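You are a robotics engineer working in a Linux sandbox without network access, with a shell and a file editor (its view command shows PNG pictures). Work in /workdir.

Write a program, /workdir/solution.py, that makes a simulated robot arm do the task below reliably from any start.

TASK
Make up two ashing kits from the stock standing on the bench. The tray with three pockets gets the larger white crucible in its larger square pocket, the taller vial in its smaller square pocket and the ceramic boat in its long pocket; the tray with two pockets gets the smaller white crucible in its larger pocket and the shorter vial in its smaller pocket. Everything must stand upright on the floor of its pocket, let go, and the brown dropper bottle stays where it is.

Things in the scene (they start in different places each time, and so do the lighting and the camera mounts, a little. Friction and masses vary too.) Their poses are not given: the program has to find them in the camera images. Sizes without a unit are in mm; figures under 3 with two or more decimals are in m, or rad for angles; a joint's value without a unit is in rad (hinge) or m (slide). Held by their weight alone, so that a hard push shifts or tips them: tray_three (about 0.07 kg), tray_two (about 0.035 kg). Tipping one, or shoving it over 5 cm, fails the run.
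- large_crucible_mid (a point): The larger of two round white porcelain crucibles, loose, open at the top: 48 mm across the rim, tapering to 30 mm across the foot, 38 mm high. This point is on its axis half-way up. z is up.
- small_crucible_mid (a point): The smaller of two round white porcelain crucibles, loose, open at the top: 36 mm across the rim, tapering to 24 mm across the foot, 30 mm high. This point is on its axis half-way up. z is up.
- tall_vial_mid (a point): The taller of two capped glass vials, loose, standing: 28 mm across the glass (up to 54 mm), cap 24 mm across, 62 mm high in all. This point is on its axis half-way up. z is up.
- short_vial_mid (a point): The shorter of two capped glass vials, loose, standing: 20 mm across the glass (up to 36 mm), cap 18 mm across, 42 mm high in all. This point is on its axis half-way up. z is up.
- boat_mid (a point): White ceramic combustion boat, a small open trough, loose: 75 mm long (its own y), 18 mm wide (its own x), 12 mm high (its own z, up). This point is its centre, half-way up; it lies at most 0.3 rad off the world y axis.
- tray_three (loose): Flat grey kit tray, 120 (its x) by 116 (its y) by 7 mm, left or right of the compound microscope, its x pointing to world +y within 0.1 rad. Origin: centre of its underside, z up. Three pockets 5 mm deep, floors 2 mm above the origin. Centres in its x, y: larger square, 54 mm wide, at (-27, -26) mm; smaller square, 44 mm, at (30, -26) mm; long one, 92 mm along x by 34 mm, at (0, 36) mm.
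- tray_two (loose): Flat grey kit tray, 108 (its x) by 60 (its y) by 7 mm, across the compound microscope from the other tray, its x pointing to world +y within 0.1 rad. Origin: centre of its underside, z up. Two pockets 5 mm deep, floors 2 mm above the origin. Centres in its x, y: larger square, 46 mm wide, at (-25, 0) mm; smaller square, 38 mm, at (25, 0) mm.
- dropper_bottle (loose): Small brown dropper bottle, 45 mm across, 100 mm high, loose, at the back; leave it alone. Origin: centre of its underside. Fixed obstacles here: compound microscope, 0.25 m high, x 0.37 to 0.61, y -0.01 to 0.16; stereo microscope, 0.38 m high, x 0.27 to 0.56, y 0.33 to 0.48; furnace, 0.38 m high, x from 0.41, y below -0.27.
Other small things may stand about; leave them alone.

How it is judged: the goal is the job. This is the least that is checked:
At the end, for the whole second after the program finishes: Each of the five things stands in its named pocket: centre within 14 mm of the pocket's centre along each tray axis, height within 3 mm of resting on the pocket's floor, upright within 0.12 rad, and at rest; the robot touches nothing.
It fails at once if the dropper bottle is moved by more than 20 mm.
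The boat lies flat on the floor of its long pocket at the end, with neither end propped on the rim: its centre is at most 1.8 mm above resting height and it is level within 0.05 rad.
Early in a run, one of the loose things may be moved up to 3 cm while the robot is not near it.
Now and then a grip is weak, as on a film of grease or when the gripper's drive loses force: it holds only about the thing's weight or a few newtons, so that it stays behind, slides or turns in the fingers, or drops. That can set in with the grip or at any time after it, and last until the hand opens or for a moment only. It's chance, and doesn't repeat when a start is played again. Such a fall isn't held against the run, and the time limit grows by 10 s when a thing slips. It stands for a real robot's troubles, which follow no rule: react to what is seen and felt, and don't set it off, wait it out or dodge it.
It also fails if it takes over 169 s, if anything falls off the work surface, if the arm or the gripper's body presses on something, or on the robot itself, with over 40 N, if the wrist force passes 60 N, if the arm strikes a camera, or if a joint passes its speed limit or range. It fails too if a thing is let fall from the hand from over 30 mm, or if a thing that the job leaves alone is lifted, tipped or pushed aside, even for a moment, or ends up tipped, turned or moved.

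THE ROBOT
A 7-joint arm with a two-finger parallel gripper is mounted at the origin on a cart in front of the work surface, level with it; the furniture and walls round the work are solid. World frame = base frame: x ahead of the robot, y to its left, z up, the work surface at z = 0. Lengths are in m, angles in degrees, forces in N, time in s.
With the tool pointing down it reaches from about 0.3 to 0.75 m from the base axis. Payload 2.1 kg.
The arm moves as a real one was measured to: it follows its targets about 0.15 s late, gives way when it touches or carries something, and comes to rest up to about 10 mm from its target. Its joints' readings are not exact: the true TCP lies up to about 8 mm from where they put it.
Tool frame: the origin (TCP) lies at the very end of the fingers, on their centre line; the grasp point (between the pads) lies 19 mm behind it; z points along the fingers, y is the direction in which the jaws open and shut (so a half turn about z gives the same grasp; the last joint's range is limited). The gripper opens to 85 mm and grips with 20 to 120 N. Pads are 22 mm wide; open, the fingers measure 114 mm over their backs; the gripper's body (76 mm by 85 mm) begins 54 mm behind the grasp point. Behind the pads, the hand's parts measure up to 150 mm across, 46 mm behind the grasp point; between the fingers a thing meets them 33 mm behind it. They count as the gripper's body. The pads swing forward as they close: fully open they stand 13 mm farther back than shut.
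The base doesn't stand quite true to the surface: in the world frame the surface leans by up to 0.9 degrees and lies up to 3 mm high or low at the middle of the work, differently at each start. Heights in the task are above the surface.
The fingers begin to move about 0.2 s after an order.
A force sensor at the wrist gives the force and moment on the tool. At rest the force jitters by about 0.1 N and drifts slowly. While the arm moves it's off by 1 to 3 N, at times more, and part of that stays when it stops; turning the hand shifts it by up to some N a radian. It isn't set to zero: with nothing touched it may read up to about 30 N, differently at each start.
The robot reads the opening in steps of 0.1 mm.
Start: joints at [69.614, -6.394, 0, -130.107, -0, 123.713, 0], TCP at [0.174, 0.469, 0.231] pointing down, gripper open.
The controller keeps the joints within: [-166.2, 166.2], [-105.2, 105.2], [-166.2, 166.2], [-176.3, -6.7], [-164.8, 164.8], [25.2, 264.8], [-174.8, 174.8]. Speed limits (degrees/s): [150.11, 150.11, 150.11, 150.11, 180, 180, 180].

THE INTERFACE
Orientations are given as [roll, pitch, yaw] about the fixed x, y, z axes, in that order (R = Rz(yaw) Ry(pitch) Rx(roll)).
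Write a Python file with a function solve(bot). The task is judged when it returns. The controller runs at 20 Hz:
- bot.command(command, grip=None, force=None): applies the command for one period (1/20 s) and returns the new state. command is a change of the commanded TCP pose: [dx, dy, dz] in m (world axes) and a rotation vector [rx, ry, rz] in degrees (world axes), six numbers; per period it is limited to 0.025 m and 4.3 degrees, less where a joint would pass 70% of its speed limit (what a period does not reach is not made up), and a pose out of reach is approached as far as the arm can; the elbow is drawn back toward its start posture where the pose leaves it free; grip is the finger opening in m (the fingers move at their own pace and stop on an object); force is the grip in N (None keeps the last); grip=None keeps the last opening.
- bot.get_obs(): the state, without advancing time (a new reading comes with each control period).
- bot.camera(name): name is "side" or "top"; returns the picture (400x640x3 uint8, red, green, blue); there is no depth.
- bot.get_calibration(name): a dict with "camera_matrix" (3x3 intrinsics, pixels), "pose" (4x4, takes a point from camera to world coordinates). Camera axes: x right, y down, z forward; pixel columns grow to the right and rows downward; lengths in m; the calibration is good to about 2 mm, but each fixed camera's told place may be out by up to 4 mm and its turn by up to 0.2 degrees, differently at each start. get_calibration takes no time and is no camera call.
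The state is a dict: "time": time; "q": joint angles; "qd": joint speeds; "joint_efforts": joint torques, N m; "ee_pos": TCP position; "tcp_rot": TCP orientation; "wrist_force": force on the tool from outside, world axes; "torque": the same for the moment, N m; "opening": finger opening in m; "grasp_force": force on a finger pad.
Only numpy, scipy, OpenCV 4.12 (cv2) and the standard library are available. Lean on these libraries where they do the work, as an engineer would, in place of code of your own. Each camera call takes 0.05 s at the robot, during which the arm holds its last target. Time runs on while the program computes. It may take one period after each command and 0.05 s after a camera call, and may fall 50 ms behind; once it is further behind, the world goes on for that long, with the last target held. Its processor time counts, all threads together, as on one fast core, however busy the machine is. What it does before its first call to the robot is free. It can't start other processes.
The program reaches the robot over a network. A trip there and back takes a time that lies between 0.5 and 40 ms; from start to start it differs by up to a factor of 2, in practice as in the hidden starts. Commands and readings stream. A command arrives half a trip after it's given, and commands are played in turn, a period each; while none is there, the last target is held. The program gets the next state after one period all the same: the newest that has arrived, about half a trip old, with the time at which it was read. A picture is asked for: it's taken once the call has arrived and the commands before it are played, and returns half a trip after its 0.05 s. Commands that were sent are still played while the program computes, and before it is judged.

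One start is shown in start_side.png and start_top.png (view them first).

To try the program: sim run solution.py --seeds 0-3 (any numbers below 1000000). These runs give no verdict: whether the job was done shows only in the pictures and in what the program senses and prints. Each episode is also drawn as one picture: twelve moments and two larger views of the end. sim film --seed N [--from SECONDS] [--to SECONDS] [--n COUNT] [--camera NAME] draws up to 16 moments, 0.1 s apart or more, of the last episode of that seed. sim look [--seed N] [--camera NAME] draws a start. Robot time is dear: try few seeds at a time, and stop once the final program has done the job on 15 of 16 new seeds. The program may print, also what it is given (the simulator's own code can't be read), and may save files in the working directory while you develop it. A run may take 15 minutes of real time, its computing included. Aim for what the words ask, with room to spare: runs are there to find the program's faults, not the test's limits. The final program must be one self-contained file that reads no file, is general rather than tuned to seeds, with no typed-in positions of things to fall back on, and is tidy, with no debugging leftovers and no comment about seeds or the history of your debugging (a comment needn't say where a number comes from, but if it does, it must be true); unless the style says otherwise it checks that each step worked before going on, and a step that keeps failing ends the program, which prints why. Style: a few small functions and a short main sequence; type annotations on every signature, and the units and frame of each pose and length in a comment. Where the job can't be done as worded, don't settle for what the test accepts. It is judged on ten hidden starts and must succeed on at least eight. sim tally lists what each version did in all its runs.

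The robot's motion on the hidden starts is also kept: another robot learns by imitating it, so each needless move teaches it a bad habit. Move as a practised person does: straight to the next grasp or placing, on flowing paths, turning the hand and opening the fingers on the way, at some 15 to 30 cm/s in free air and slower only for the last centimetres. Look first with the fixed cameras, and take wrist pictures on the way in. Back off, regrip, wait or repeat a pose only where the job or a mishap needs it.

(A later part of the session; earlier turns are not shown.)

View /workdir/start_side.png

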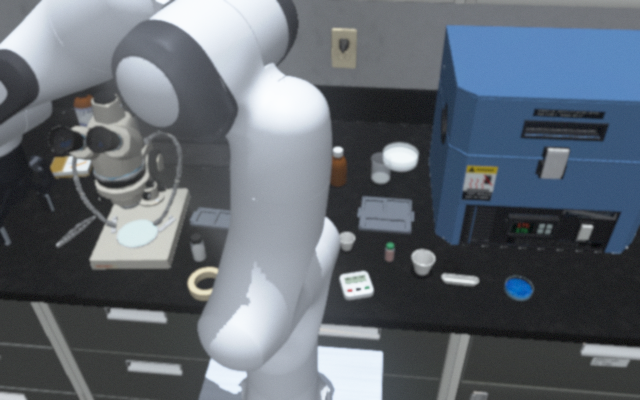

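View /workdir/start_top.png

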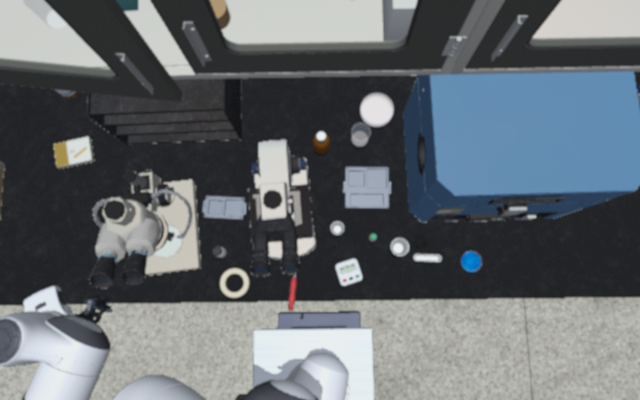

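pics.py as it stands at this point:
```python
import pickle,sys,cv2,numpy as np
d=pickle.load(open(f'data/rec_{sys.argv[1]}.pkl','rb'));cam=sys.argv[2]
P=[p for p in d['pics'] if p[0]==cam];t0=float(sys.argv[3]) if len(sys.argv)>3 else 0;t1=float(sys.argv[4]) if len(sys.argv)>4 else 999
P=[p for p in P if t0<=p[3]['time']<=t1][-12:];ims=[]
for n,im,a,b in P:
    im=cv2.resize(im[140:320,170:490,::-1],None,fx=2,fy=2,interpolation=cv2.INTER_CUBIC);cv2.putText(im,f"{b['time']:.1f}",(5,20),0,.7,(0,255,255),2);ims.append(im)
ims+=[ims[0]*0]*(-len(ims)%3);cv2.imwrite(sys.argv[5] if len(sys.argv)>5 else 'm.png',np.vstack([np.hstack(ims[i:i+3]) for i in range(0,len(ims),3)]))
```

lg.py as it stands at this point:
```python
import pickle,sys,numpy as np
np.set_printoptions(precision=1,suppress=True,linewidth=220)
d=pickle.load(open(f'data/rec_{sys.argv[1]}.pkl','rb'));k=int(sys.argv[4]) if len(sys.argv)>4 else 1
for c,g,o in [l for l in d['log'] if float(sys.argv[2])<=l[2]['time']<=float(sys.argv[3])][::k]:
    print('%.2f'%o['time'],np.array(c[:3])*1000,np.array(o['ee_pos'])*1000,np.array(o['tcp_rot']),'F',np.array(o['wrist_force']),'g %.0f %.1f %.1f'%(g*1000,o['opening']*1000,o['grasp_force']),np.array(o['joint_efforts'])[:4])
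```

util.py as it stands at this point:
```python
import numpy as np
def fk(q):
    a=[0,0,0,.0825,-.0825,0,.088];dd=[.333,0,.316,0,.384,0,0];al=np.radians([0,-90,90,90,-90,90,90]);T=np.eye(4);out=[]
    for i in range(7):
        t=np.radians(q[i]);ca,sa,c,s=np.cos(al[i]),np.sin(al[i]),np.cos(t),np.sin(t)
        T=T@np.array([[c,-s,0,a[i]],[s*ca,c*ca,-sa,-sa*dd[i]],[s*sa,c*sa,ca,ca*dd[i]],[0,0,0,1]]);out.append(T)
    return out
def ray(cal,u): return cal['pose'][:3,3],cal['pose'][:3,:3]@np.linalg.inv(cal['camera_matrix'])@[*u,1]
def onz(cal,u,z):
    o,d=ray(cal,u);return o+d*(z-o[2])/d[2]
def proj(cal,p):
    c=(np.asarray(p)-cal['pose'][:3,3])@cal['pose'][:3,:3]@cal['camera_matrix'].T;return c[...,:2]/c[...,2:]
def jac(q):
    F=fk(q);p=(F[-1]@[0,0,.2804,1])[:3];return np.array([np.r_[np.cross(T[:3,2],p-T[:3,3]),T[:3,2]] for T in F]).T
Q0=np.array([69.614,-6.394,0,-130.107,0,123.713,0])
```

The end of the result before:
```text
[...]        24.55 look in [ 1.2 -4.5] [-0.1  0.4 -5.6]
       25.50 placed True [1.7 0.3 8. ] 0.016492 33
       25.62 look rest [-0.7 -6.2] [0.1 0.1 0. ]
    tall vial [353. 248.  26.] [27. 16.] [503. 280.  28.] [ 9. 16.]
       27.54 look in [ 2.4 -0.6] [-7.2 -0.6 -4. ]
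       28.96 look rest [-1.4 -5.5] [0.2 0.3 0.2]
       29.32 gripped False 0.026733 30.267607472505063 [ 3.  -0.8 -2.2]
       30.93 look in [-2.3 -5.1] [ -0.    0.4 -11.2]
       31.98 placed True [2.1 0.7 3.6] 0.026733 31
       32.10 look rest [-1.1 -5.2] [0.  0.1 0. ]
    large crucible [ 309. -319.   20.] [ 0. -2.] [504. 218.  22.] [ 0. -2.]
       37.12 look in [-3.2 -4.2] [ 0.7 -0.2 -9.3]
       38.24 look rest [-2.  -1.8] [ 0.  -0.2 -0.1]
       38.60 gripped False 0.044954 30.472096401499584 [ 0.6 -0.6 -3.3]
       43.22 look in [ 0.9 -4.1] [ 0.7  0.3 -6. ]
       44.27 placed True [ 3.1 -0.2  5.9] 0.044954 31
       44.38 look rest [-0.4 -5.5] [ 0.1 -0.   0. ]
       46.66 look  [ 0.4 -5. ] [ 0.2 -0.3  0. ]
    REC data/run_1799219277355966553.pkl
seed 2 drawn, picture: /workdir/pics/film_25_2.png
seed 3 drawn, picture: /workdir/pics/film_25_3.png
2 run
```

```bash
cd /workdir; python3 pics.py 2 top 11 34;python3 pics.py 2 side 9 34 m2.png; python3 lg.py 2 18.6 20.5; python3 - <<'E'
import pickle,numpy as np
np.set_printoptions(precision=1,suppress=True,linewidth=200)
d=pickle.load(open('data/rec_3.pkl','rb'))
for t,h,du,p,tr in d['trace']:
    if 10<t<13 or 17.8<t<20.6: print('%.2f'%t,h[:3]*1000,p*1000,(p-du[:3])*1000,tr[:3]*1000)
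E
```

View /workdir/m.png

View /workdir/m2.png

```text
18.62 [-11.1  -2.4  -0. ] [ 426.6 -171.   111.4] [-178.8  -10.7   70.9] F [ -0.5  -3.  -12.3] g 44 22.2 31.1 [ -1.5 -31.4  -1.2  20. ]
18.68 [-10.   -3.1   0. ] [ 414.2 -172.8  110. ] [-178.6  -11.    68.4] F [ -0.4  -3.1 -12.2] g 44 22.2 31.1 [ -1.5 -30.6  -1.2  20.1]
18.73 [-8.1 -4.4  0.1] [ 402.4 -174.7  109.2] [-178.4  -11.4   66. ] F [  0.8  -2.2 -12.3] g 44 22.2 31.1 [ -1.7 -29.5  -1.5  20.2]
18.77 [-5.6 -6.1  0.1] [ 391.3 -176.8  109. ] [-178.4  -11.8   63.6] F [  0.6  -1.  -12.4] g 44 22.2 31.1 [ -1.9 -28.   -1.8  20.5]
18.82 [-8.5 -2.  -3.2] [ 381.  -179.4  109.4] [-178.6  -12.3   61.6] F [  0.   -1.  -13.1] g 44 22.2 31.1 [ -2.3 -26.3  -2.2  21. ]
18.88 [-1.2 -7.8 -0. ] [ 371.8 -182.8  110.3] [-178.7  -12.9   59.5] F [ -0.6  -2.4 -12.9] g 44 22.2 31.1 [ -2.4 -23.9  -2.3  20.5]
18.93 [ 1.5 -9.  -0.5] [ 363.6 -186.8  111.2] [-178.7  -13.7   57.5] F [ -1.3  -1.3 -12.5] g 44 22.2 31.1 [ -2.4 -22.2  -2.2  20.8]
18.98 [ 2.7 -8.3 -1.4] [ 357.3 -192.2  111.8] [-178.9  -14.7   55.8] F [ -1.2  -0.8 -13. ] g 44 22.2 31.1 [ -2.1 -21.5  -1.9  21.6]
19.02 [ 3.  -6.7 -2.6] [ 353.6 -199.5  112.5] [-179.3  -15.9   54.5] F [ -0.9  -2.5 -13.6] g 44 22.2 31.1 [ -1.5 -20.8  -1.   21.7]
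19.07 [ 4.8 -7.8 -3. ] [ 351.7 -207.5  113.2] [-179.8  -17.2   53.5] F [ -2.2  -3.5 -12.8] g 44 22.2 31.1 [ -0.5 -19.9   0.1  21.9]
19.12 [ 5.7 -5.6 -3.9] [ 351.4 -215.1  113.8] [179.6 -18.5  52.8] F [ -1.2  -3.9 -11.4] g 44 22.2 31.1 [  0.3 -19.7   1.2  21.7]
19.18 [ 1.6 -1.5 -5.8] [ 353.1 -222.6  113.9] [179.  -19.7  52.4] F [ -2.1  -3.5 -11.7] g 44 22.2 31.1 [  1.3 -19.9   2.2  21. ]
19.23 [-0.1  0.7 -7.8] [ 356.4 -229.   112.9] [178.4 -20.7  52.3] F [ -1.7  -4.8 -10.5] g 44 22.2 31.1 [  1.6 -20.3   2.5  19.7]
19.27 [ 1.  0. -7.] [ 360.5 -232.8  110.3] [178.  -21.4  52.4] F [ -0.7  -5.2 -10.5] g 44 22.2 31.1 [  1.1 -20.7   1.9  18.4]
19.32 [ 1.   0.2 -7.1] [ 363.8 -233.9  105.4] [178.1 -22.   52.5] F [ -0.2  -4.5 -10.4] g 44 22.2 31.1 [  0.7 -22.    1.4  18.3]
19.44 [ 3.  -0.1 -6.3] [ 366.6 -231.1   87.9] [179.4 -22.7  52.7] F [ -0.6  -2.7 -13.3] g 44 22.2 31.2 [ -0.2 -27.7   0.2  20.5]
19.49 [ 1.4 -0.8 -6.4] [ 367.1 -229.6   80.6] [-180.   -22.9   52.8] F [ -0.5  -3.1 -13.5] g 44 22.2 31.1 [ -0.2 -29.1   0.3  20.9]
19.54 [ 1.2 -0.8 -5.9] [ 368.3 -229.1   74.9] [-179.6  -22.9   52.9] F [ -0.5  -2.6 -13. ] g 44 22.2 31.1 [ -0.2 -28.6   0.4  20.3]
19.59 [ 1.3 -1.  -5.2] [ 370.2 -229.2   70.2] [-179.5  -22.9   53.2] F [ -0.6  -3.2 -12.8] g 44 22.2 31.1 [ -0.6 -28.    0.2  19.4]
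19.64 [ 1.2 -1.  -4.7] [ 372.  -229.    65.7] [-179.4  -22.9   53.4] F [ -3.1  -1.7 -11. ] g 44 22.2 31.3 [ -1.1 -28.3  -0.1  19.9]
19.69 [ 0.9 -1.1 -4.2] [ 372.6 -228.    60.9] [-179.2  -23.    53.6] F [ -3.5  -1.3 -11.5] g 44 22.2 31.2 [ -1.5 -28.7  -0.1  20.5]
19.74 [ 0.7 -1.4 -3.7] [ 373.1 -227.4   55.9] [-179.1  -22.9   53.8] F [ -4.4  -0.1 -11.1] g 44 22.2 31.2 [ -1.8 -29.3  -0.2  20.9]
19.79 [ 0.3 -1.7 -3.4] [ 373.4 -227.1   51. ] [-179.   -22.8   53.9] F [-5.3  0.1 -8.5] g 44 22.2 31.1 [ -2.1 -30.   -0.4  21.3]
19.84 [-0.1 -1.9 -3.1] [ 374.1 -227.    47.8] [-179.   -22.9   54.1] F [-13.3   4.   10.6] g 44 22.2 41.9 [ -2.2 -28.3  -0.5  20.3]
19.89 [-0.2 -1.9 -3.1] [ 374.4 -227.    47.2] [-179.   -23.    54.2] F [-15.1   5.6  10.7] g 44 22.2 42.4 [ -2.1 -26.1  -0.4  20.4]
19.94 [-0.  -0.  11.3] [ 374.2 -227.4   47.2] [-179.1  -23.1   54.2] F [-14.8   7.3  11.3] g 0 22.2 42.4 [ -2.1 -25.1  -0.5  20.3]
20.12 [-0. -0. -0.] [ 374.  -228.    47.8] [-179.3  -23.3   54.2] F [-14.8   8.    6.5] g 0 22.2 40.8 [ -2.2 -28.8  -0.8  22.1]
20.17 [0. 0. 0.] [ 374.  -227.9   47.8] [-179.3  -23.3   54.2] F [-15.    7.8   6.5] g 0 22.2 40.8 [ -2.3 -28.8  -0.8  22.1]
20.22 [ 0.  0. -0.] [ 374.1 -227.9   47.9] [-179.3  -23.4   54.2] F [-15.1   7.7   6.5] g 0 22.2 40.8 [ -2.3 -28.8  -0.7  22.1]
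20.27 [0. 0. 0.] [ 374.  -227.9   47.8] [-179.3  -23.4   54.2] F [-6.1  4.1 -7.9] g 0 20.2 6.5 [ -2.3 -28.8  -0.7  22.1]
20.32 [ 0.  0. -0.] [ 374.8 -229.7   47.6] [-179.5  -23.2   54.2] F [-8.3  4.8 -1.5] g 0 16.4 39.7 [ -2.1 -29.2  -0.6  21.6]
20.37 [-0. -0.  0.] [ 375.1 -229.5   47.6] [-179.5  -23.2   54.3] F [-9.1  4.  -1.5] g 0 16.4 39.3 [ -2.3 -28.8  -0.7  21.6]
20.42 [ 0.2 -0.5  0.5] [ 375.1 -229.4   47.6] [-179.5  -23.2   54.3] F [-9.1  3.7 -1.9] g 0 16.4 39.1 [ -2.2 -28.9  -0.6  21.6]
20.47 [ 0.2 -0.5  2.3] [ 375.1 -229.4   47.6] [-179.5  -23.3   54.2] F [-9.   4.  -1.7] g 0 16.4 39.1 [ -2.  -29.   -0.5  21.8]
10.01 [ 485.2 -141.2  114.8] [ 529.2 -136.8  106.8] [12.1 -3.1  4.1] [-1.8 -1.5  1.9]
10.06 [ 472.7 -144.1  115. ] [ 522.9 -139.7  113. ] [12.9 -4.3  4.7] [-2.1 -1.5  1.9]
10.11 [ 460.  -147.1  115. ] [ 512.1 -142.1  116.1] [11.1 -4.6  4. ] [-2.6 -1.4  1.9]
10.16 [ 447.5 -150.   114.9] [ 498.6 -144.5  116.9] [ 7.9 -4.6  2.3] [-4.7 -1.2  1.8]
10.21 [ 435.7 -152.7  114.5] [ 484.2 -147.4  116.1] [ 5.1 -4.8  0.2] [-6.7 -1.   1.7]
10.26 [ 425.2 -155.2  113.5] [ 469.4 -150.5  114.5] [ 2.4 -5.  -2. ] [-8.4 -0.8  1.7]
10.31 [ 416.6 -157.2  111.7] [ 454.5 -153.4  112.5] [-0.1 -5.  -3.7] [-9.9 -0.6  1.9]
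10.36 [ 410.3 -158.7  108.8] [ 440.  -155.9  110.7] [-2.7 -4.8 -4.8] [-11.1  -0.4   2.2]
10.41 [ 406.2 -159.6  104.9] [ 426.7 -157.7  109.2] [-5.1 -4.1 -5.1] [-11.9  -0.1   2.5]
10.46 [ 404.  -160.2  100.1] [ 415.2 -158.9  107.9] [-7.2 -3.  -4.4] [-12.    0.    2.9]
10.51 [ 403.2 -160.4   94.7] [ 405.6 -159.6  106.5] [-9.1 -1.9 -3.2] [-12.    0.2   3. ]
10.56 [ 403.  -160.4   89. ] [ 397.9 -159.8  104.2] [-11.1  -0.8  -2. ] [-11.7   0.2   3. ]
10.61 [ 403.  -160.4   83.3] [ 392.2 -159.7  100.7] [-12.9   0.2  -1.3] [-10.9   0.2   2.8]
10.66 [ 403.  -160.4   77.5] [ 389.  -159.1   96.4] [-13.8   1.4  -0.7] [-9.9  0.1  2.4]
10.71 [ 403.  -160.4   71.7] [ 387.4 -158.2   92.1] [-14.2   2.5   0.2] [-8.6 -0.   2. ]
10.76 [ 403.  -160.4   66. ] [ 386.9 -157.9   87.8] [-14.3   2.9   1.5] [-7.2 -0.3  1.4]
10.88 [ 403.  -160.4   60.2] [ 388.7 -157.9   76.8] [-13.    2.8   3.5] [-5.1 -0.7  0.1]
10.93 [ 402.9 -160.4   54.7] [ 389.5 -157.8   72. ] [-12.7   2.8   2.9] [-3.1 -1.1 -1. ]
10.97 [ 402.8 -160.4   49.4] [ 390.1 -157.8   67.4] [-12.3   2.7   2.5] [-1.2 -1.5 -2.1]
11.03 [ 402.6 -160.5   44.6] [ 391.1 -158.1   63. ] [-11.6   2.3   2.4] [ 0.7 -1.9 -3.1]
11.07 [ 402.3 -160.5   40.3] [ 392.3 -158.5   58.2] [-10.5   1.9   2.1] [ 2.5 -2.3 -4.2]
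11.12 [ 402.1 -160.6   36.6] [ 393.7 -158.9   53.1] [-9.   1.6  1.6] [ 4.1 -2.6 -5.2]
11.18 [ 401.9 -160.6   33.3] [ 395.4 -159.2   47.7] [-7.3  1.2  0.7] [ 5.4 -2.8 -6.1]
11.22 [ 401.8 -160.6   30.3] [ 397.  -159.6   42.1] [-5.5  0.9 -0.5] [ 6.5 -3.  -6.8]
11.28 [ 401.7 -160.6   27.5] [ 398.6 -160.    36.7] [-3.7  0.5 -1.9] [ 7.3 -3.1 -7.4]
11.32 [ 401.7 -160.6   24.8] [ 400.1 -160.5   31.6] [-2.   0.  -3.4] [ 7.8 -3.2 -7.6]
11.38 [ 401.7 -160.6   22.2] [ 401.6 -161.    26.9] [-0.4 -0.5 -4.7] [ 8.1 -3.2 -7.6]
11.43 [ 401.7 -160.6   19.9] [ 403.2 -161.6   23. ] [ 1.4 -1.  -5.5] [ 8.1 -3.1 -7.4]
11.47 [ 401.7 -160.6   18. ] [ 404.8 -162.2   19.8] [ 3.1 -1.6 -5.9] [ 7.9 -3.  -7. ]
11.53 [ 401.7 -160.6   16.6] [ 406.1 -162.8   17.1] [ 4.4 -2.1 -6. ] [ 7.4 -2.8 -6.5]
11.57 [ 401.7 -160.6   15.7] [ 406.8 -163.1   14.9] [ 5.1 -2.5 -5.9] [ 6.7 -2.4 -5.9]
11.62 [ 401.7 -160.6   15.2] [ 406.9 -163.3   13.1] [ 5.3 -2.7 -5.8] [ 6.  -2.1 -5.3]
11.68 [ 401.7 -160.6   15. ] [ 406.7 -163.3   11.8] [ 5.1 -2.7 -5.5] [ 5.2 -1.7 -4.7]
11.72 [ 401.7 -160.6   15. ] [ 406.5 -163.2   11.1] [ 4.9 -2.6 -5.1] [ 4.4 -1.3 -4.1]
11.78 [ 401.7 -160.6   15. ] [ 406.5 -163.1   11. ] [ 4.8 -2.5 -4.4] [ 3.7 -0.9 -3.4]
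11.82 [ 401.7 -160.6   15. ] [ 406.6 -163.    11. ] [ 5.  -2.4 -3.9] [ 3.7 -0.9 -3.4]
12.00 [ 401.7 -160.6   15. ] [ 406.7 -162.7   11. ] [ 5.  -2.  -3.7] [ 3.7 -0.9 -3.4]
12.05 [ 401.7 -160.6   15. ] [ 406.7 -162.6   11. ] [ 5.  -2.  -3.8] [ 3.7 -0.9 -3.4]
12.10 [ 401.7 -160.6   15. ] [ 406.8 -162.6   11. ] [ 5.1 -2.  -3.8] [ 3.7 -0.9 -3.4]
12.15 [ 401.7 -160.6   15. ] [ 406.7 -162.6   11. ] [ 5.1 -2.  -3.9] [ 3.7 -0.9 -3.4]
12.20 [ 401.7 -160.6   15. ] [ 406.9 -162.7   11.2] [ 5.3 -2.1 -3.7] [ 3.7 -0.9 -3.4]
12.25 [ 401.7 -160.6   15. ] [ 407.  -162.8   11.3] [ 5.3 -2.1 -3.7] [ 3.7 -0.9 -3.4]
12.30 [ 401.7 -160.6   15.1] [ 407.  -162.8   11.3] [ 5.4 -2.1 -3.7] [ 3.1 -0.7 -3. ]
12.35 [ 401.7 -160.6   15.4] [ 407.  -162.8   11.3] [ 5.3 -2.1 -3.7] [ 2.6 -0.5 -2.7]
12.40 [ 401.7 -160.6   16.3] [ 407.  -162.7   11.3] [ 5.4 -2.1 -3.8] [ 2.1 -0.3 -2.3]
12.45 [ 401.7 -160.6   17.9] [ 407.  -162.8   11.3] [ 5.4 -2.1 -3.9] [ 1.5 -0.  -1.9]
12.50 [ 401.7 -160.6   20.4] [ 406.9 -162.7   11.3] [ 5.2 -2.1 -4.4] [ 1.   0.2 -1.5]
12.55 [ 401.7 -160.6   23.8] [ 406.4 -162.5   11.3] [ 4.7 -1.9 -5.2] [ 0.5  0.4 -0.9]
12.60 [ 401.7 -160.6   28. ] [ 405.4 -162.1   11.4] [ 3.8 -1.4 -6.5] [ 0.4  0.4 -0.8]
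12.65 [ 401.7 -160.6   33.2] [ 404.6 -161.4   11.9] [ 2.9 -0.8 -8.1] [ 0.3  0.4 -0.6]
12.70 [ 401.7 -160.6   39.5] [ 404.2 -160.8   13.5] [ 2.6 -0.2 -9.4] [ 0.2  0.5 -0.4]
12.75 [ 401.7 -160.6   47.1] [ 404.5 -160.4   16.5] [  2.9   0.2 -10.2] [ 0.2  0.5 -0.2]
12.80 [ 401.7 -160.6   56.2] [ 405.3 -160.4   21.1] [  3.6   0.3 -10.4] [0.1 0.5 0.1]
12.85 [ 401.8 -160.7   66.5] [ 406.2 -160.4   27.2] [  4.5   0.3 -10.2] [0.1 0.5 0.5]
12.90 [ 402.4 -160.8   77.6] [ 407.  -160.3   34.7] [ 5.4  0.3 -9.7] [-0.   0.4  0.8]
12.95 [ 404.1 -161.2   88.3] [ 407.8 -160.2   43.9] [ 6.1  0.5 -8.9] [-0.1  0.4  1.2]
17.86 [ 367.8 -235.6   42.4] [ 364.  -233.6   48.9] [-3.9  2.4 -6.4] [ 4.1 -3.4 -6.5]
17.91 [ 367.9 -235.7   36.7] [ 365.2 -233.9   43.6] [-2.7  2.  -7.4] [ 4.7 -3.8 -6.2]
17.96 [ 368.1 -235.8   31.4] [ 366.4 -234.3   39.7] [-1.4  1.4 -7.2] [ 5.1 -4.1 -5.7]
18.01 [ 368.4 -235.9   26.7] [ 367.9 -234.8   36.4] [ 0.   0.8 -6.2] [ 5.3 -4.3 -5.3]
18.06 [ 368.8 -236.    22.6] [ 369.4 -235.6   33.3] [ 1.4  0.1 -4.8] [ 5.3 -4.4 -5. ]
18.11 [ 369.2 -236.1   19.4] [ 370.3 -236.4   30.1] [ 2.2 -0.7 -3.5] [ 5.1 -4.4 -5. ]
18.16 [ 369.5 -236.2   17. ] [ 370.6 -237.2   26.5] [ 2.3 -1.4 -2.7] [ 4.8 -4.3 -5.1]
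18.21 [ 369.7 -236.3   15.2] [ 370.7 -237.9   22.7] [ 2.1 -2.  -2.4] [ 4.5 -4.1 -5.3]
18.26 [ 369.8 -236.3   13.7] [ 370.6 -238.4   19.1] [ 1.7 -2.4 -2.5] [ 4.3 -3.8 -5.5]
18.31 [ 369.9 -236.4   12.5] [ 370.5 -238.7   15.7] [ 1.3 -2.6 -2.8] [ 4.1 -3.5 -5.6]
18.36 [ 369.9 -236.4   11.2] [ 370.6 -238.8   12.8] [ 1.1 -2.6 -3.3] [ 3.9 -3.1 -5.5]
18.41 [ 369.9 -236.4   10. ] [ 370.7 -238.8   10.5] [ 1.  -2.5 -3.6] [ 3.8 -2.7 -5.3]
18.46 [ 369.9 -236.4    8.8] [ 370.9 -238.6    8.8] [ 1.1 -2.2 -3.7] [ 3.6 -2.4 -5. ]
18.51 [ 369.9 -236.4    7.5] [ 371.  -238.3    7.6] [ 1.2 -1.9 -3.6] [ 3.5 -2.  -4.7]
18.56 [ 369.9 -236.4    6.3] [ 371.2 -238.     6.7] [ 1.3 -1.6 -3.3] [ 3.3 -1.8 -4.3]
18.61 [ 369.9 -236.4    5.1] [ 371.3 -237.7    6.1] [ 1.4 -1.3 -2.7] [ 3.1 -1.5 -4. ]
18.66 [ 369.9 -236.4    3.8] [ 371.4 -237.5    5.5] [ 1.5 -1.1 -2.2] [ 2.9 -1.3 -3.8]
18.71 [ 369.9 -236.4    2.6] [ 371.4 -237.3    5. ] [ 1.5 -0.9 -1.6] [ 2.7 -1.2 -3.6]
18.76 [ 369.9 -236.4    1.3] [ 371.4 -237.1    4.4] [ 1.5 -0.8 -1. ] [ 2.5 -1.  -3.5]
18.81 [ 369.9 -236.4    0.1] [ 371.3 -237.     3.7] [ 1.4 -0.7 -0.6] [ 2.2 -0.9 -3.6]
18.86 [ 369.9 -236.4   -1.1] [ 371.1 -236.9    2.7] [ 1.2 -0.6 -0.3] [ 2.  -0.8 -3.7]
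18.91 [ 369.9 -236.4   -2.4] [ 371.  -236.9    1.7] [ 1.1 -0.5 -0.2] [ 1.8 -0.7 -3.8]
18.96 [ 369.9 -236.4   -3.6] [ 370.7 -236.8    0.4] [ 0.8 -0.4 -0.2] [ 1.7 -0.6 -4. ]
19.01 [ 369.9 -236.4   -4.8] [ 370.5 -236.7   -0.9] [ 0.6 -0.3 -0.3] [ 1.6 -0.6 -4.1]
19.06 [ 369.9 -236.4   -6.1] [ 370.2 -236.6   -2.4] [ 0.3 -0.2 -0.6] [ 1.5 -0.5 -4.2]
19.11 [ 369.9 -236.4   -7.3] [ 370.4 -236.6   -3.3] [ 0.5 -0.3 -0.3] [ 1.4 -0.5 -4.3]
19.16 [ 369.9 -236.4   -8.5] [ 370.2 -236.6   -3.3] [ 0.3 -0.2  1. ] [ 1.3 -0.5 -4.5]
19.21 [ 369.9 -236.4   -3.2] [ 370.2 -236.6   -3.3] [ 0.3 -0.2 -0. ] [ 1.3 -0.4 -4.5]
19.26 [ 369.9 -236.4   -2.9] [ 370.2 -236.6   -3.3] [ 0.3 -0.2 -0. ] [ 1.3 -0.4 -4.5]
19.31 [ 369.9 -236.4   -2.3] [ 370.3 -236.6   -3.2] [ 0.4 -0.3  0.1] [ 1.2 -0.4 -4.5]
19.36 [ 369.9 -236.4   -1.3] [ 370.3 -236.7   -3.2] [ 0.4 -0.3 -0.1] [ 1.2 -0.4 -4.5]
19.41 [ 369.9 -236.4    0. ] [ 370.2 -236.6   -3.2] [ 0.3 -0.2 -0.4] [ 1.2 -0.3 -4.4]
19.46 [ 369.9 -236.4    1.4] [ 370.1 -236.5   -3.2] [ 0.3 -0.2 -0.9] [ 1.1 -0.3 -4.3]
19.51 [ 369.9 -236.4    2.7] [ 370.2 -236.5   -3.2] [ 0.3 -0.2 -1.7] [ 1.1 -0.3 -4.2]
19.56 [ 369.9 -236.4    3.8] [ 370.2 -236.5   -3.1] [ 0.3 -0.2 -2.7] [ 1.1 -0.3 -3.9]
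19.61 [ 369.9 -236.4    4.4] [ 370.2 -236.5   -3.1] [ 0.3 -0.2 -3.8] [ 1.1 -0.3 -3.9]
19.78 [ 369.9 -236.4    4.7] [ 370.3 -236.5   -3.1] [ 0.4 -0.2 -6.2] [ 1.1 -0.3 -3.9]
19.83 [ 369.9 -236.4    4.7] [ 371.6 -236.7   -2.3] [ 1.8 -0.3 -6.7] [ 1.1 -0.3 -3.9]
19.88 [ 369.9 -236.4    4.7] [ 372.5 -236.5   -1.7] [ 2.6 -0.2 -6.4] [ 1.1 -0.3 -3.9]
19.93 [ 369.9 -236.4    4.7] [ 372.9 -236.3   -1.4] [ 3.   0.1 -6.2] [ 1.1 -0.3 -3.9]
19.98 [ 369.9 -236.4    4.7] [ 373.  -236.2   -1.2] [ 3.2  0.2 -6.1] [ 1.1 -0.3 -3.9]
20.03 [ 369.9 -236.4    4.7] [ 373.  -236.1   -1.2] [ 3.1  0.2 -6.1] [ 1.1 -0.3 -3.9]
20.08 [ 369.9 -236.4    4.8] [ 373.  -236.1   -1.2] [ 3.1  0.3 -6.1] [ 0.8 -0.3 -3.3]
20.13 [ 369.9 -236.4    5.1] [ 373.  -236.1   -1.2] [ 3.1  0.2 -6.1] [ 0.4 -0.3 -2.7]
20.18 [ 369.9 -236.4    6. ] [ 373.  -236.2   -1.2] [ 3.1  0.2 -6.1] [ 0.1 -0.4 -2.1]
20.23 [ 369.9 -236.4    7.6] [ 373.  -236.1   -1.2] [ 3.1  0.2 -6.2] [-0.2 -0.4 -1.5]
20.28 [ 369.9 -236.4   10.1] [ 373.  -236.1   -1.2] [ 3.1  0.3 -6.6] [-0.5 -0.4 -0.8]
20.33 [ 369.9 -236.4   13.5] [ 372.6 -235.9   -1.1] [ 2.7  0.5 -7.3] [-0.8 -0.4 -0.1]
20.38 [ 369.9 -236.4   17.8] [ 372.3 -235.5   -0.6] [ 2.4  0.8 -8.2] [-0.8 -0.4  0.1]
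20.43 [ 369.9 -236.4   23. ] [ 372.2 -235.3    0.8] [ 2.3  1.  -8.9] [-0.9 -0.4  0.3]
20.48 [ 369.9 -236.4   29.5] [ 372.6 -235.2    3.3] [ 2.7  1.1 -9.3] [-0.9 -0.5  0.6]
20.53 [ 369.9 -236.4   37.3] [ 373.2 -235.3    7.1] [ 3.3  1.1 -9.3] [-1.  -0.5  0.8]
20.58 [ 369.9 -236.4   46.8] [ 374.  -235.4   12.2] [ 4.1  0.9 -9. ] [-1.1 -0.5  1.1]
```

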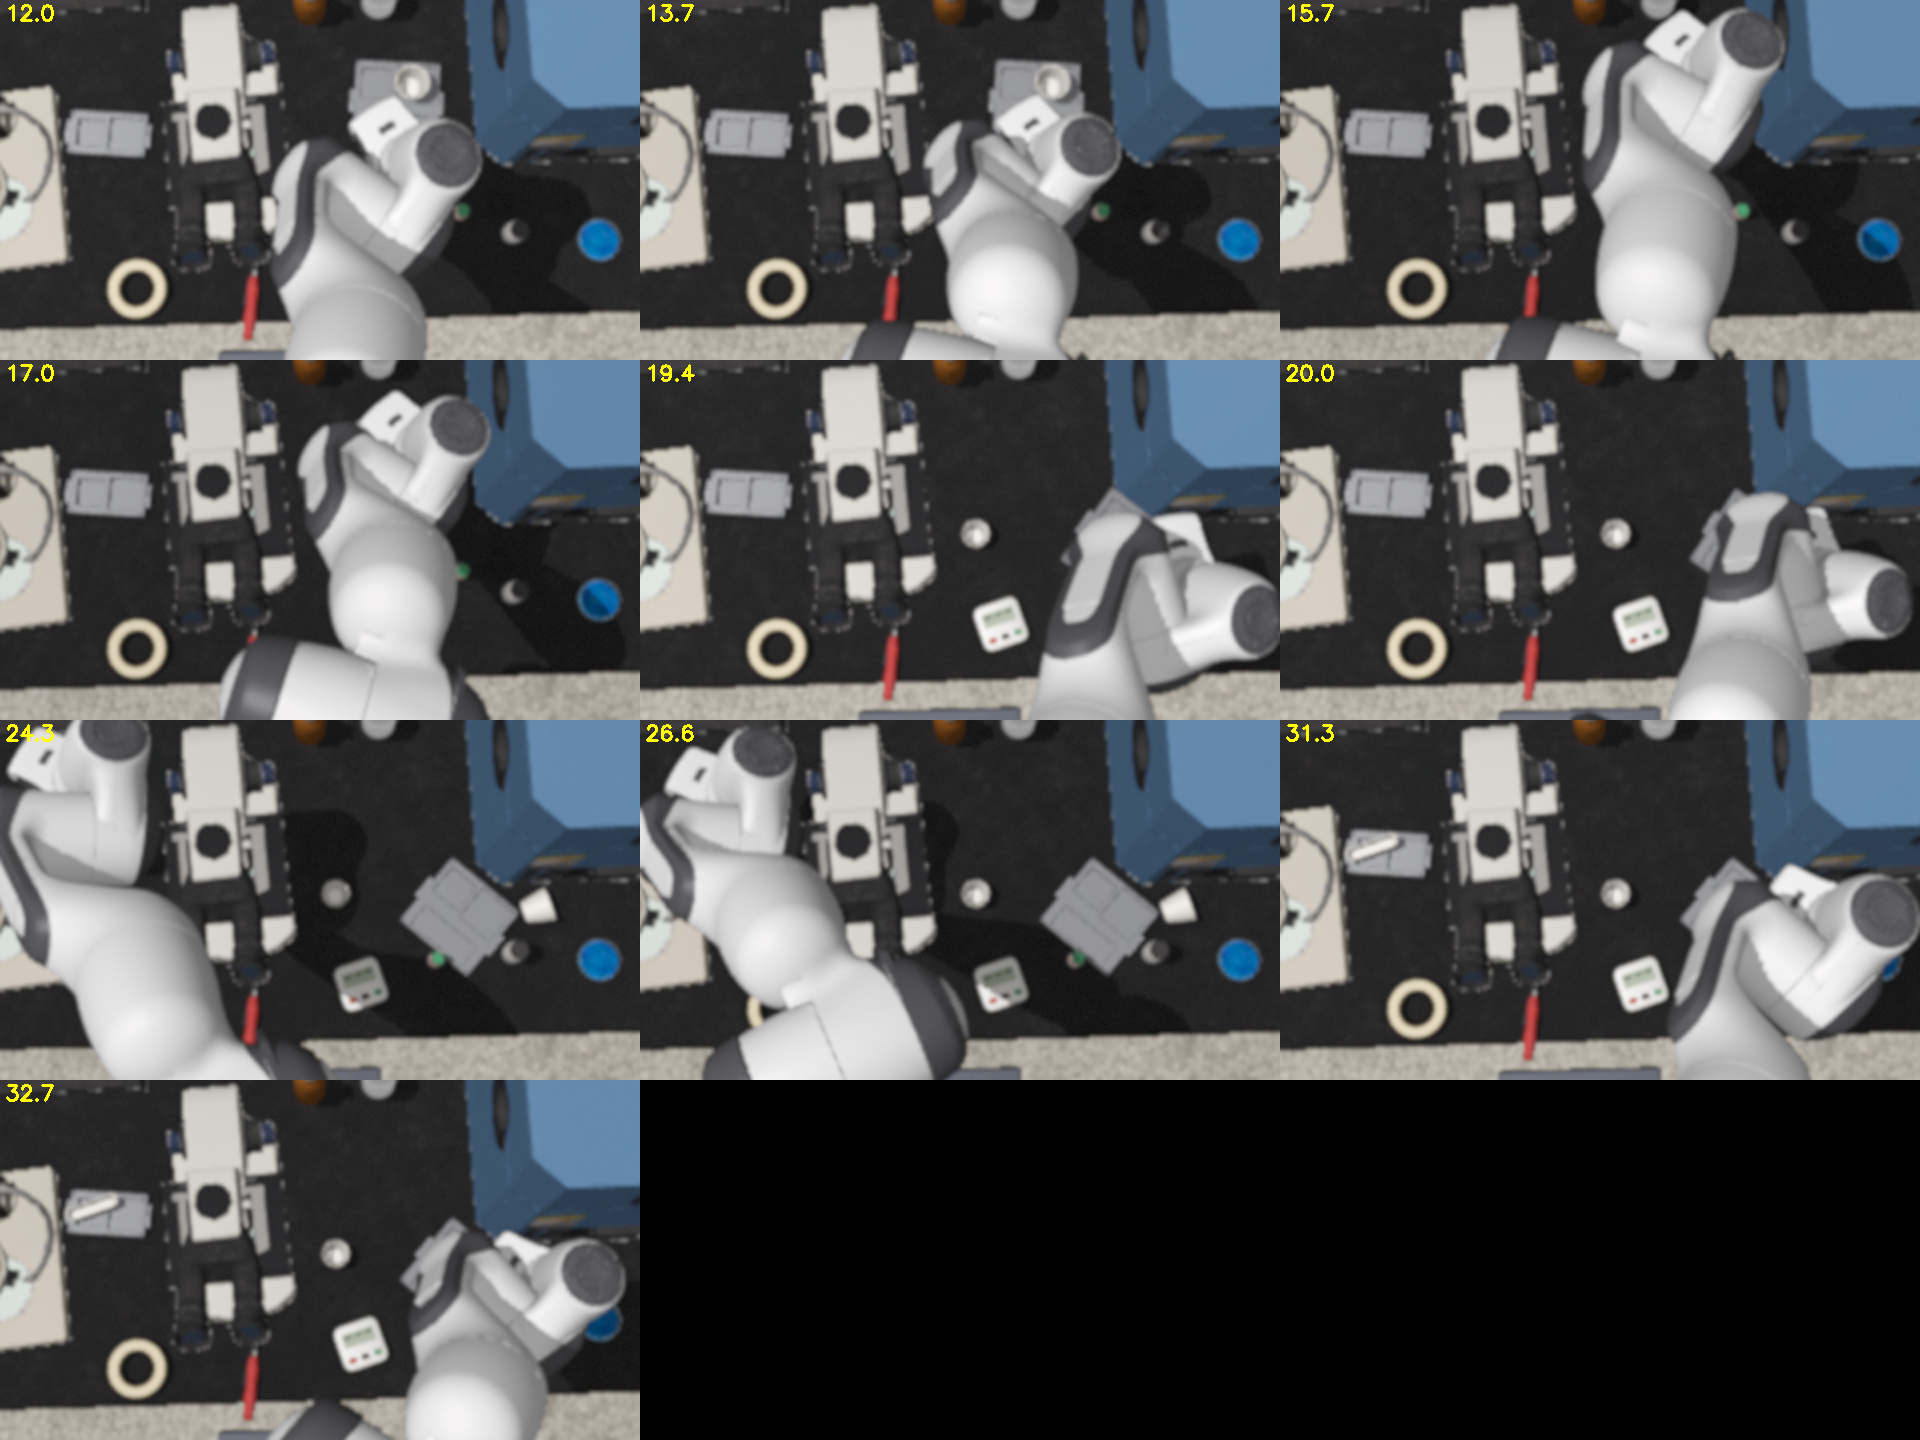

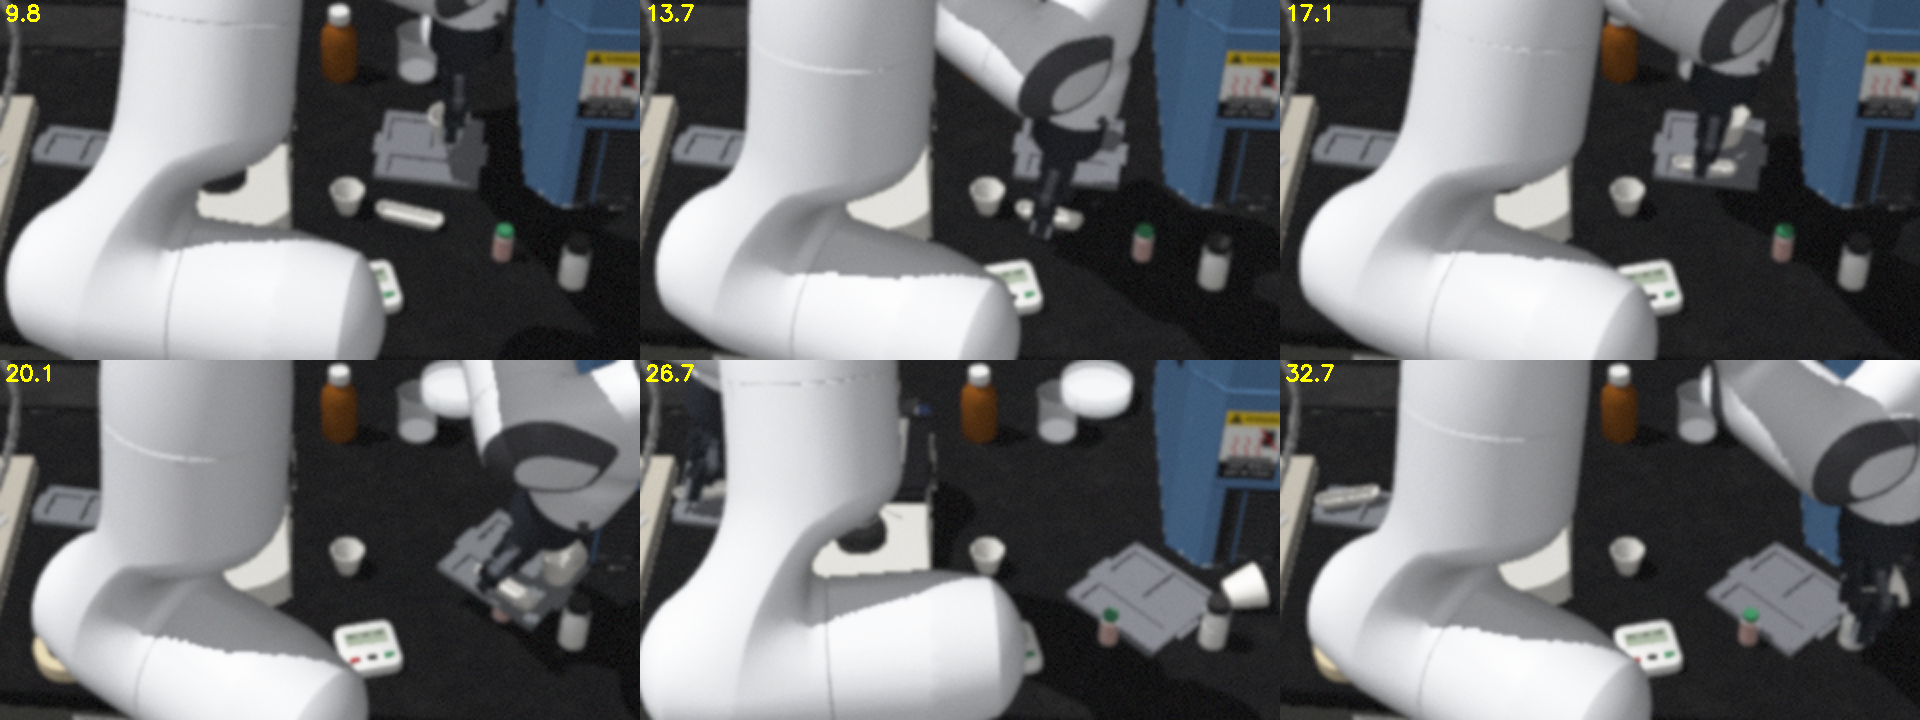

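```bash
cd /workdir; cat > ident2.py <<'E'
import pickle,numpy as np
from util import *
from scipy.spatial.transform import Rotation as R
from scipy.optimize import least_squares
np.set_printoptions(precision=3,suppress=True,linewidth=200)
for seed,t1 in((1,99),(2,17),(3,99)):
    d=pickle.load(open(f'data/rec_{seed}.pkl','rb'));p=np.array([.174,.4683,.2312]);o0=d['pics'][1][3];r=R.from_euler('xyz',o0['tcp_rot'],degrees=True)
    L=[l for l in d['log'] if l[2]['time']<t1];QD=np.radians([l[2]['qd'] for l in L]);T=np.array([l[2]['time'] for l in L]);QDD=np.gradient(QD,T,axis=0);E=[];J=[]
    for c,g,o in L:
        p=p+c[:3];r=R.from_rotvec(c[3:],degrees=True)*r;E.append(np.r_[p-o['ee_pos'],(r*R.from_euler('xyz',o['tcp_rot'],degrees=True).inv()).as_rotvec()]);J.append(jac(o['q']))
    E=np.array(E);J=np.array(J);SG=[np.zeros(7)]
    for v in QD: SG.append(np.clip(SG[-1]+v*.05/.0003,-1,1))
    SG=np.array(SG[1:]);V=np.einsum('nij,nj->ni',J,QD);sp=np.linalg.norm(V[:,:3],axis=1);w=np.array([1,1,1,.3,.3,.3])
    ok=(sp<.15)&(sp>.01)&(np.gradient(T)<.055)&(abs(QD[:,[1,5]])>.01).all(1)
    for name,kx in(('joint',0),('hybrid',1)):
        K=np.einsum('nji,j,njk->nik',J,kx*np.array([750,750,750,15,15,15.]),J)+np.diag([40,30,50,25,35,25,10.] if kx else np.ones(7)*1000);C=J@np.linalg.inv(K)
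        X=np.concatenate([C*SG[:,None],C*QD[:,None],V[...,None],J*QDD[:,None],np.tile(np.eye(6),(len(J),1,1))],2)[ok]*w[:,None]
        a=np.linalg.lstsq(X.reshape(-1,X.shape[2]),(E[ok]*w).ravel(),rcond=None)[0];print(seed,name,'fric',a[:7],'visc',a[7:14],'lag',a[14],'\n   acc',a[15:22],'off',a[22:]*1000,'res',((E[ok]*w)-X@a).std(0)*1000)
E
python3 ident2.py
```

```text
1 joint fric [ 2.653  4.833  2.16  -1.189  9.297 20.372 10.798] visc [-10.501  -4.636 -14.645   7.338  -4.345   7.808  18.98 ] lag 0.180461953932336 
   acc [0.016 0.016 0.012 0.013 0.009 0.017 0.013] off [ 0.988  0.107 -0.672  1.551 -4.943  0.022] res [3.212 2.424 3.505 2.317 2.012 2.287]
1 hybrid fric [0.78  1.856 0.7   0.182 0.734 1.343 0.264] visc [ 5.698  8.262  2.724 -2.704  5.206  3.766  1.897] lag 0.07227531562096425 
   acc [0.016 0.017 0.013 0.01  0.006 0.013 0.007] off [ 1.033 -0.852  2.026 -0.501 -2.345 -0.104] res [2.507 1.902 2.781 1.836 1.869 2.024]
2 joint fric [ 6.979 13.496  6.052 -0.922 12.664 28.743 14.877] visc [-39.435 -26.572   0.261 -21.089  33.842   1.71   51.284] lag 0.19461039589960635 
   acc [0.012 0.014 0.011 0.01  0.009 0.013 0.014] off [-0.411 -1.182  2.306  2.663 -2.97  -2.649] res [2.883 1.947 3.225 1.788 1.596 1.817]
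2 hybrid fric [0.331 2.379 0.614 0.263 0.75  1.406 0.311] visc [ 5.017 10.548 18.644  0.107  6.806  4.349  2.121] lag 0.05579302380325362 
   acc [0.011 0.013 0.011 0.008 0.008 0.01  0.01 ] off [-0.37  -1.684  3.993 -0.803 -2.2   -2.896] res [1.966 1.51  1.968 1.384 1.333 1.081]
3 joint fric [-0.309  9.767 -0.844  0.56  15.739 25.196 17.912] visc [ 35.517 -42.027  42.903 -52.437   7.421  -6.889  15.512] lag 0.216124037227871 
   acc [0.015 0.016 0.019 0.011 0.01  0.014 0.015] off [-1.086 -0.474  1.224 -0.324 -1.244 -0.787] res [2.754 2.9   3.204 2.277 1.719 2.123]
3 hybrid fric [0.289 2.43  0.569 0.519 0.707 1.427 0.298] visc [11.562  8.648 13.639 -2.511  6.071  4.092  1.864] lag 0.06604109062911537 
   acc [0.011 0.013 0.013 0.008 0.009 0.012 0.011] off [-0.413 -1.08   3.819 -1.685 -3.749 -1.604] res [2.069 1.814 2.181 1.698 1.485 1.289]
```

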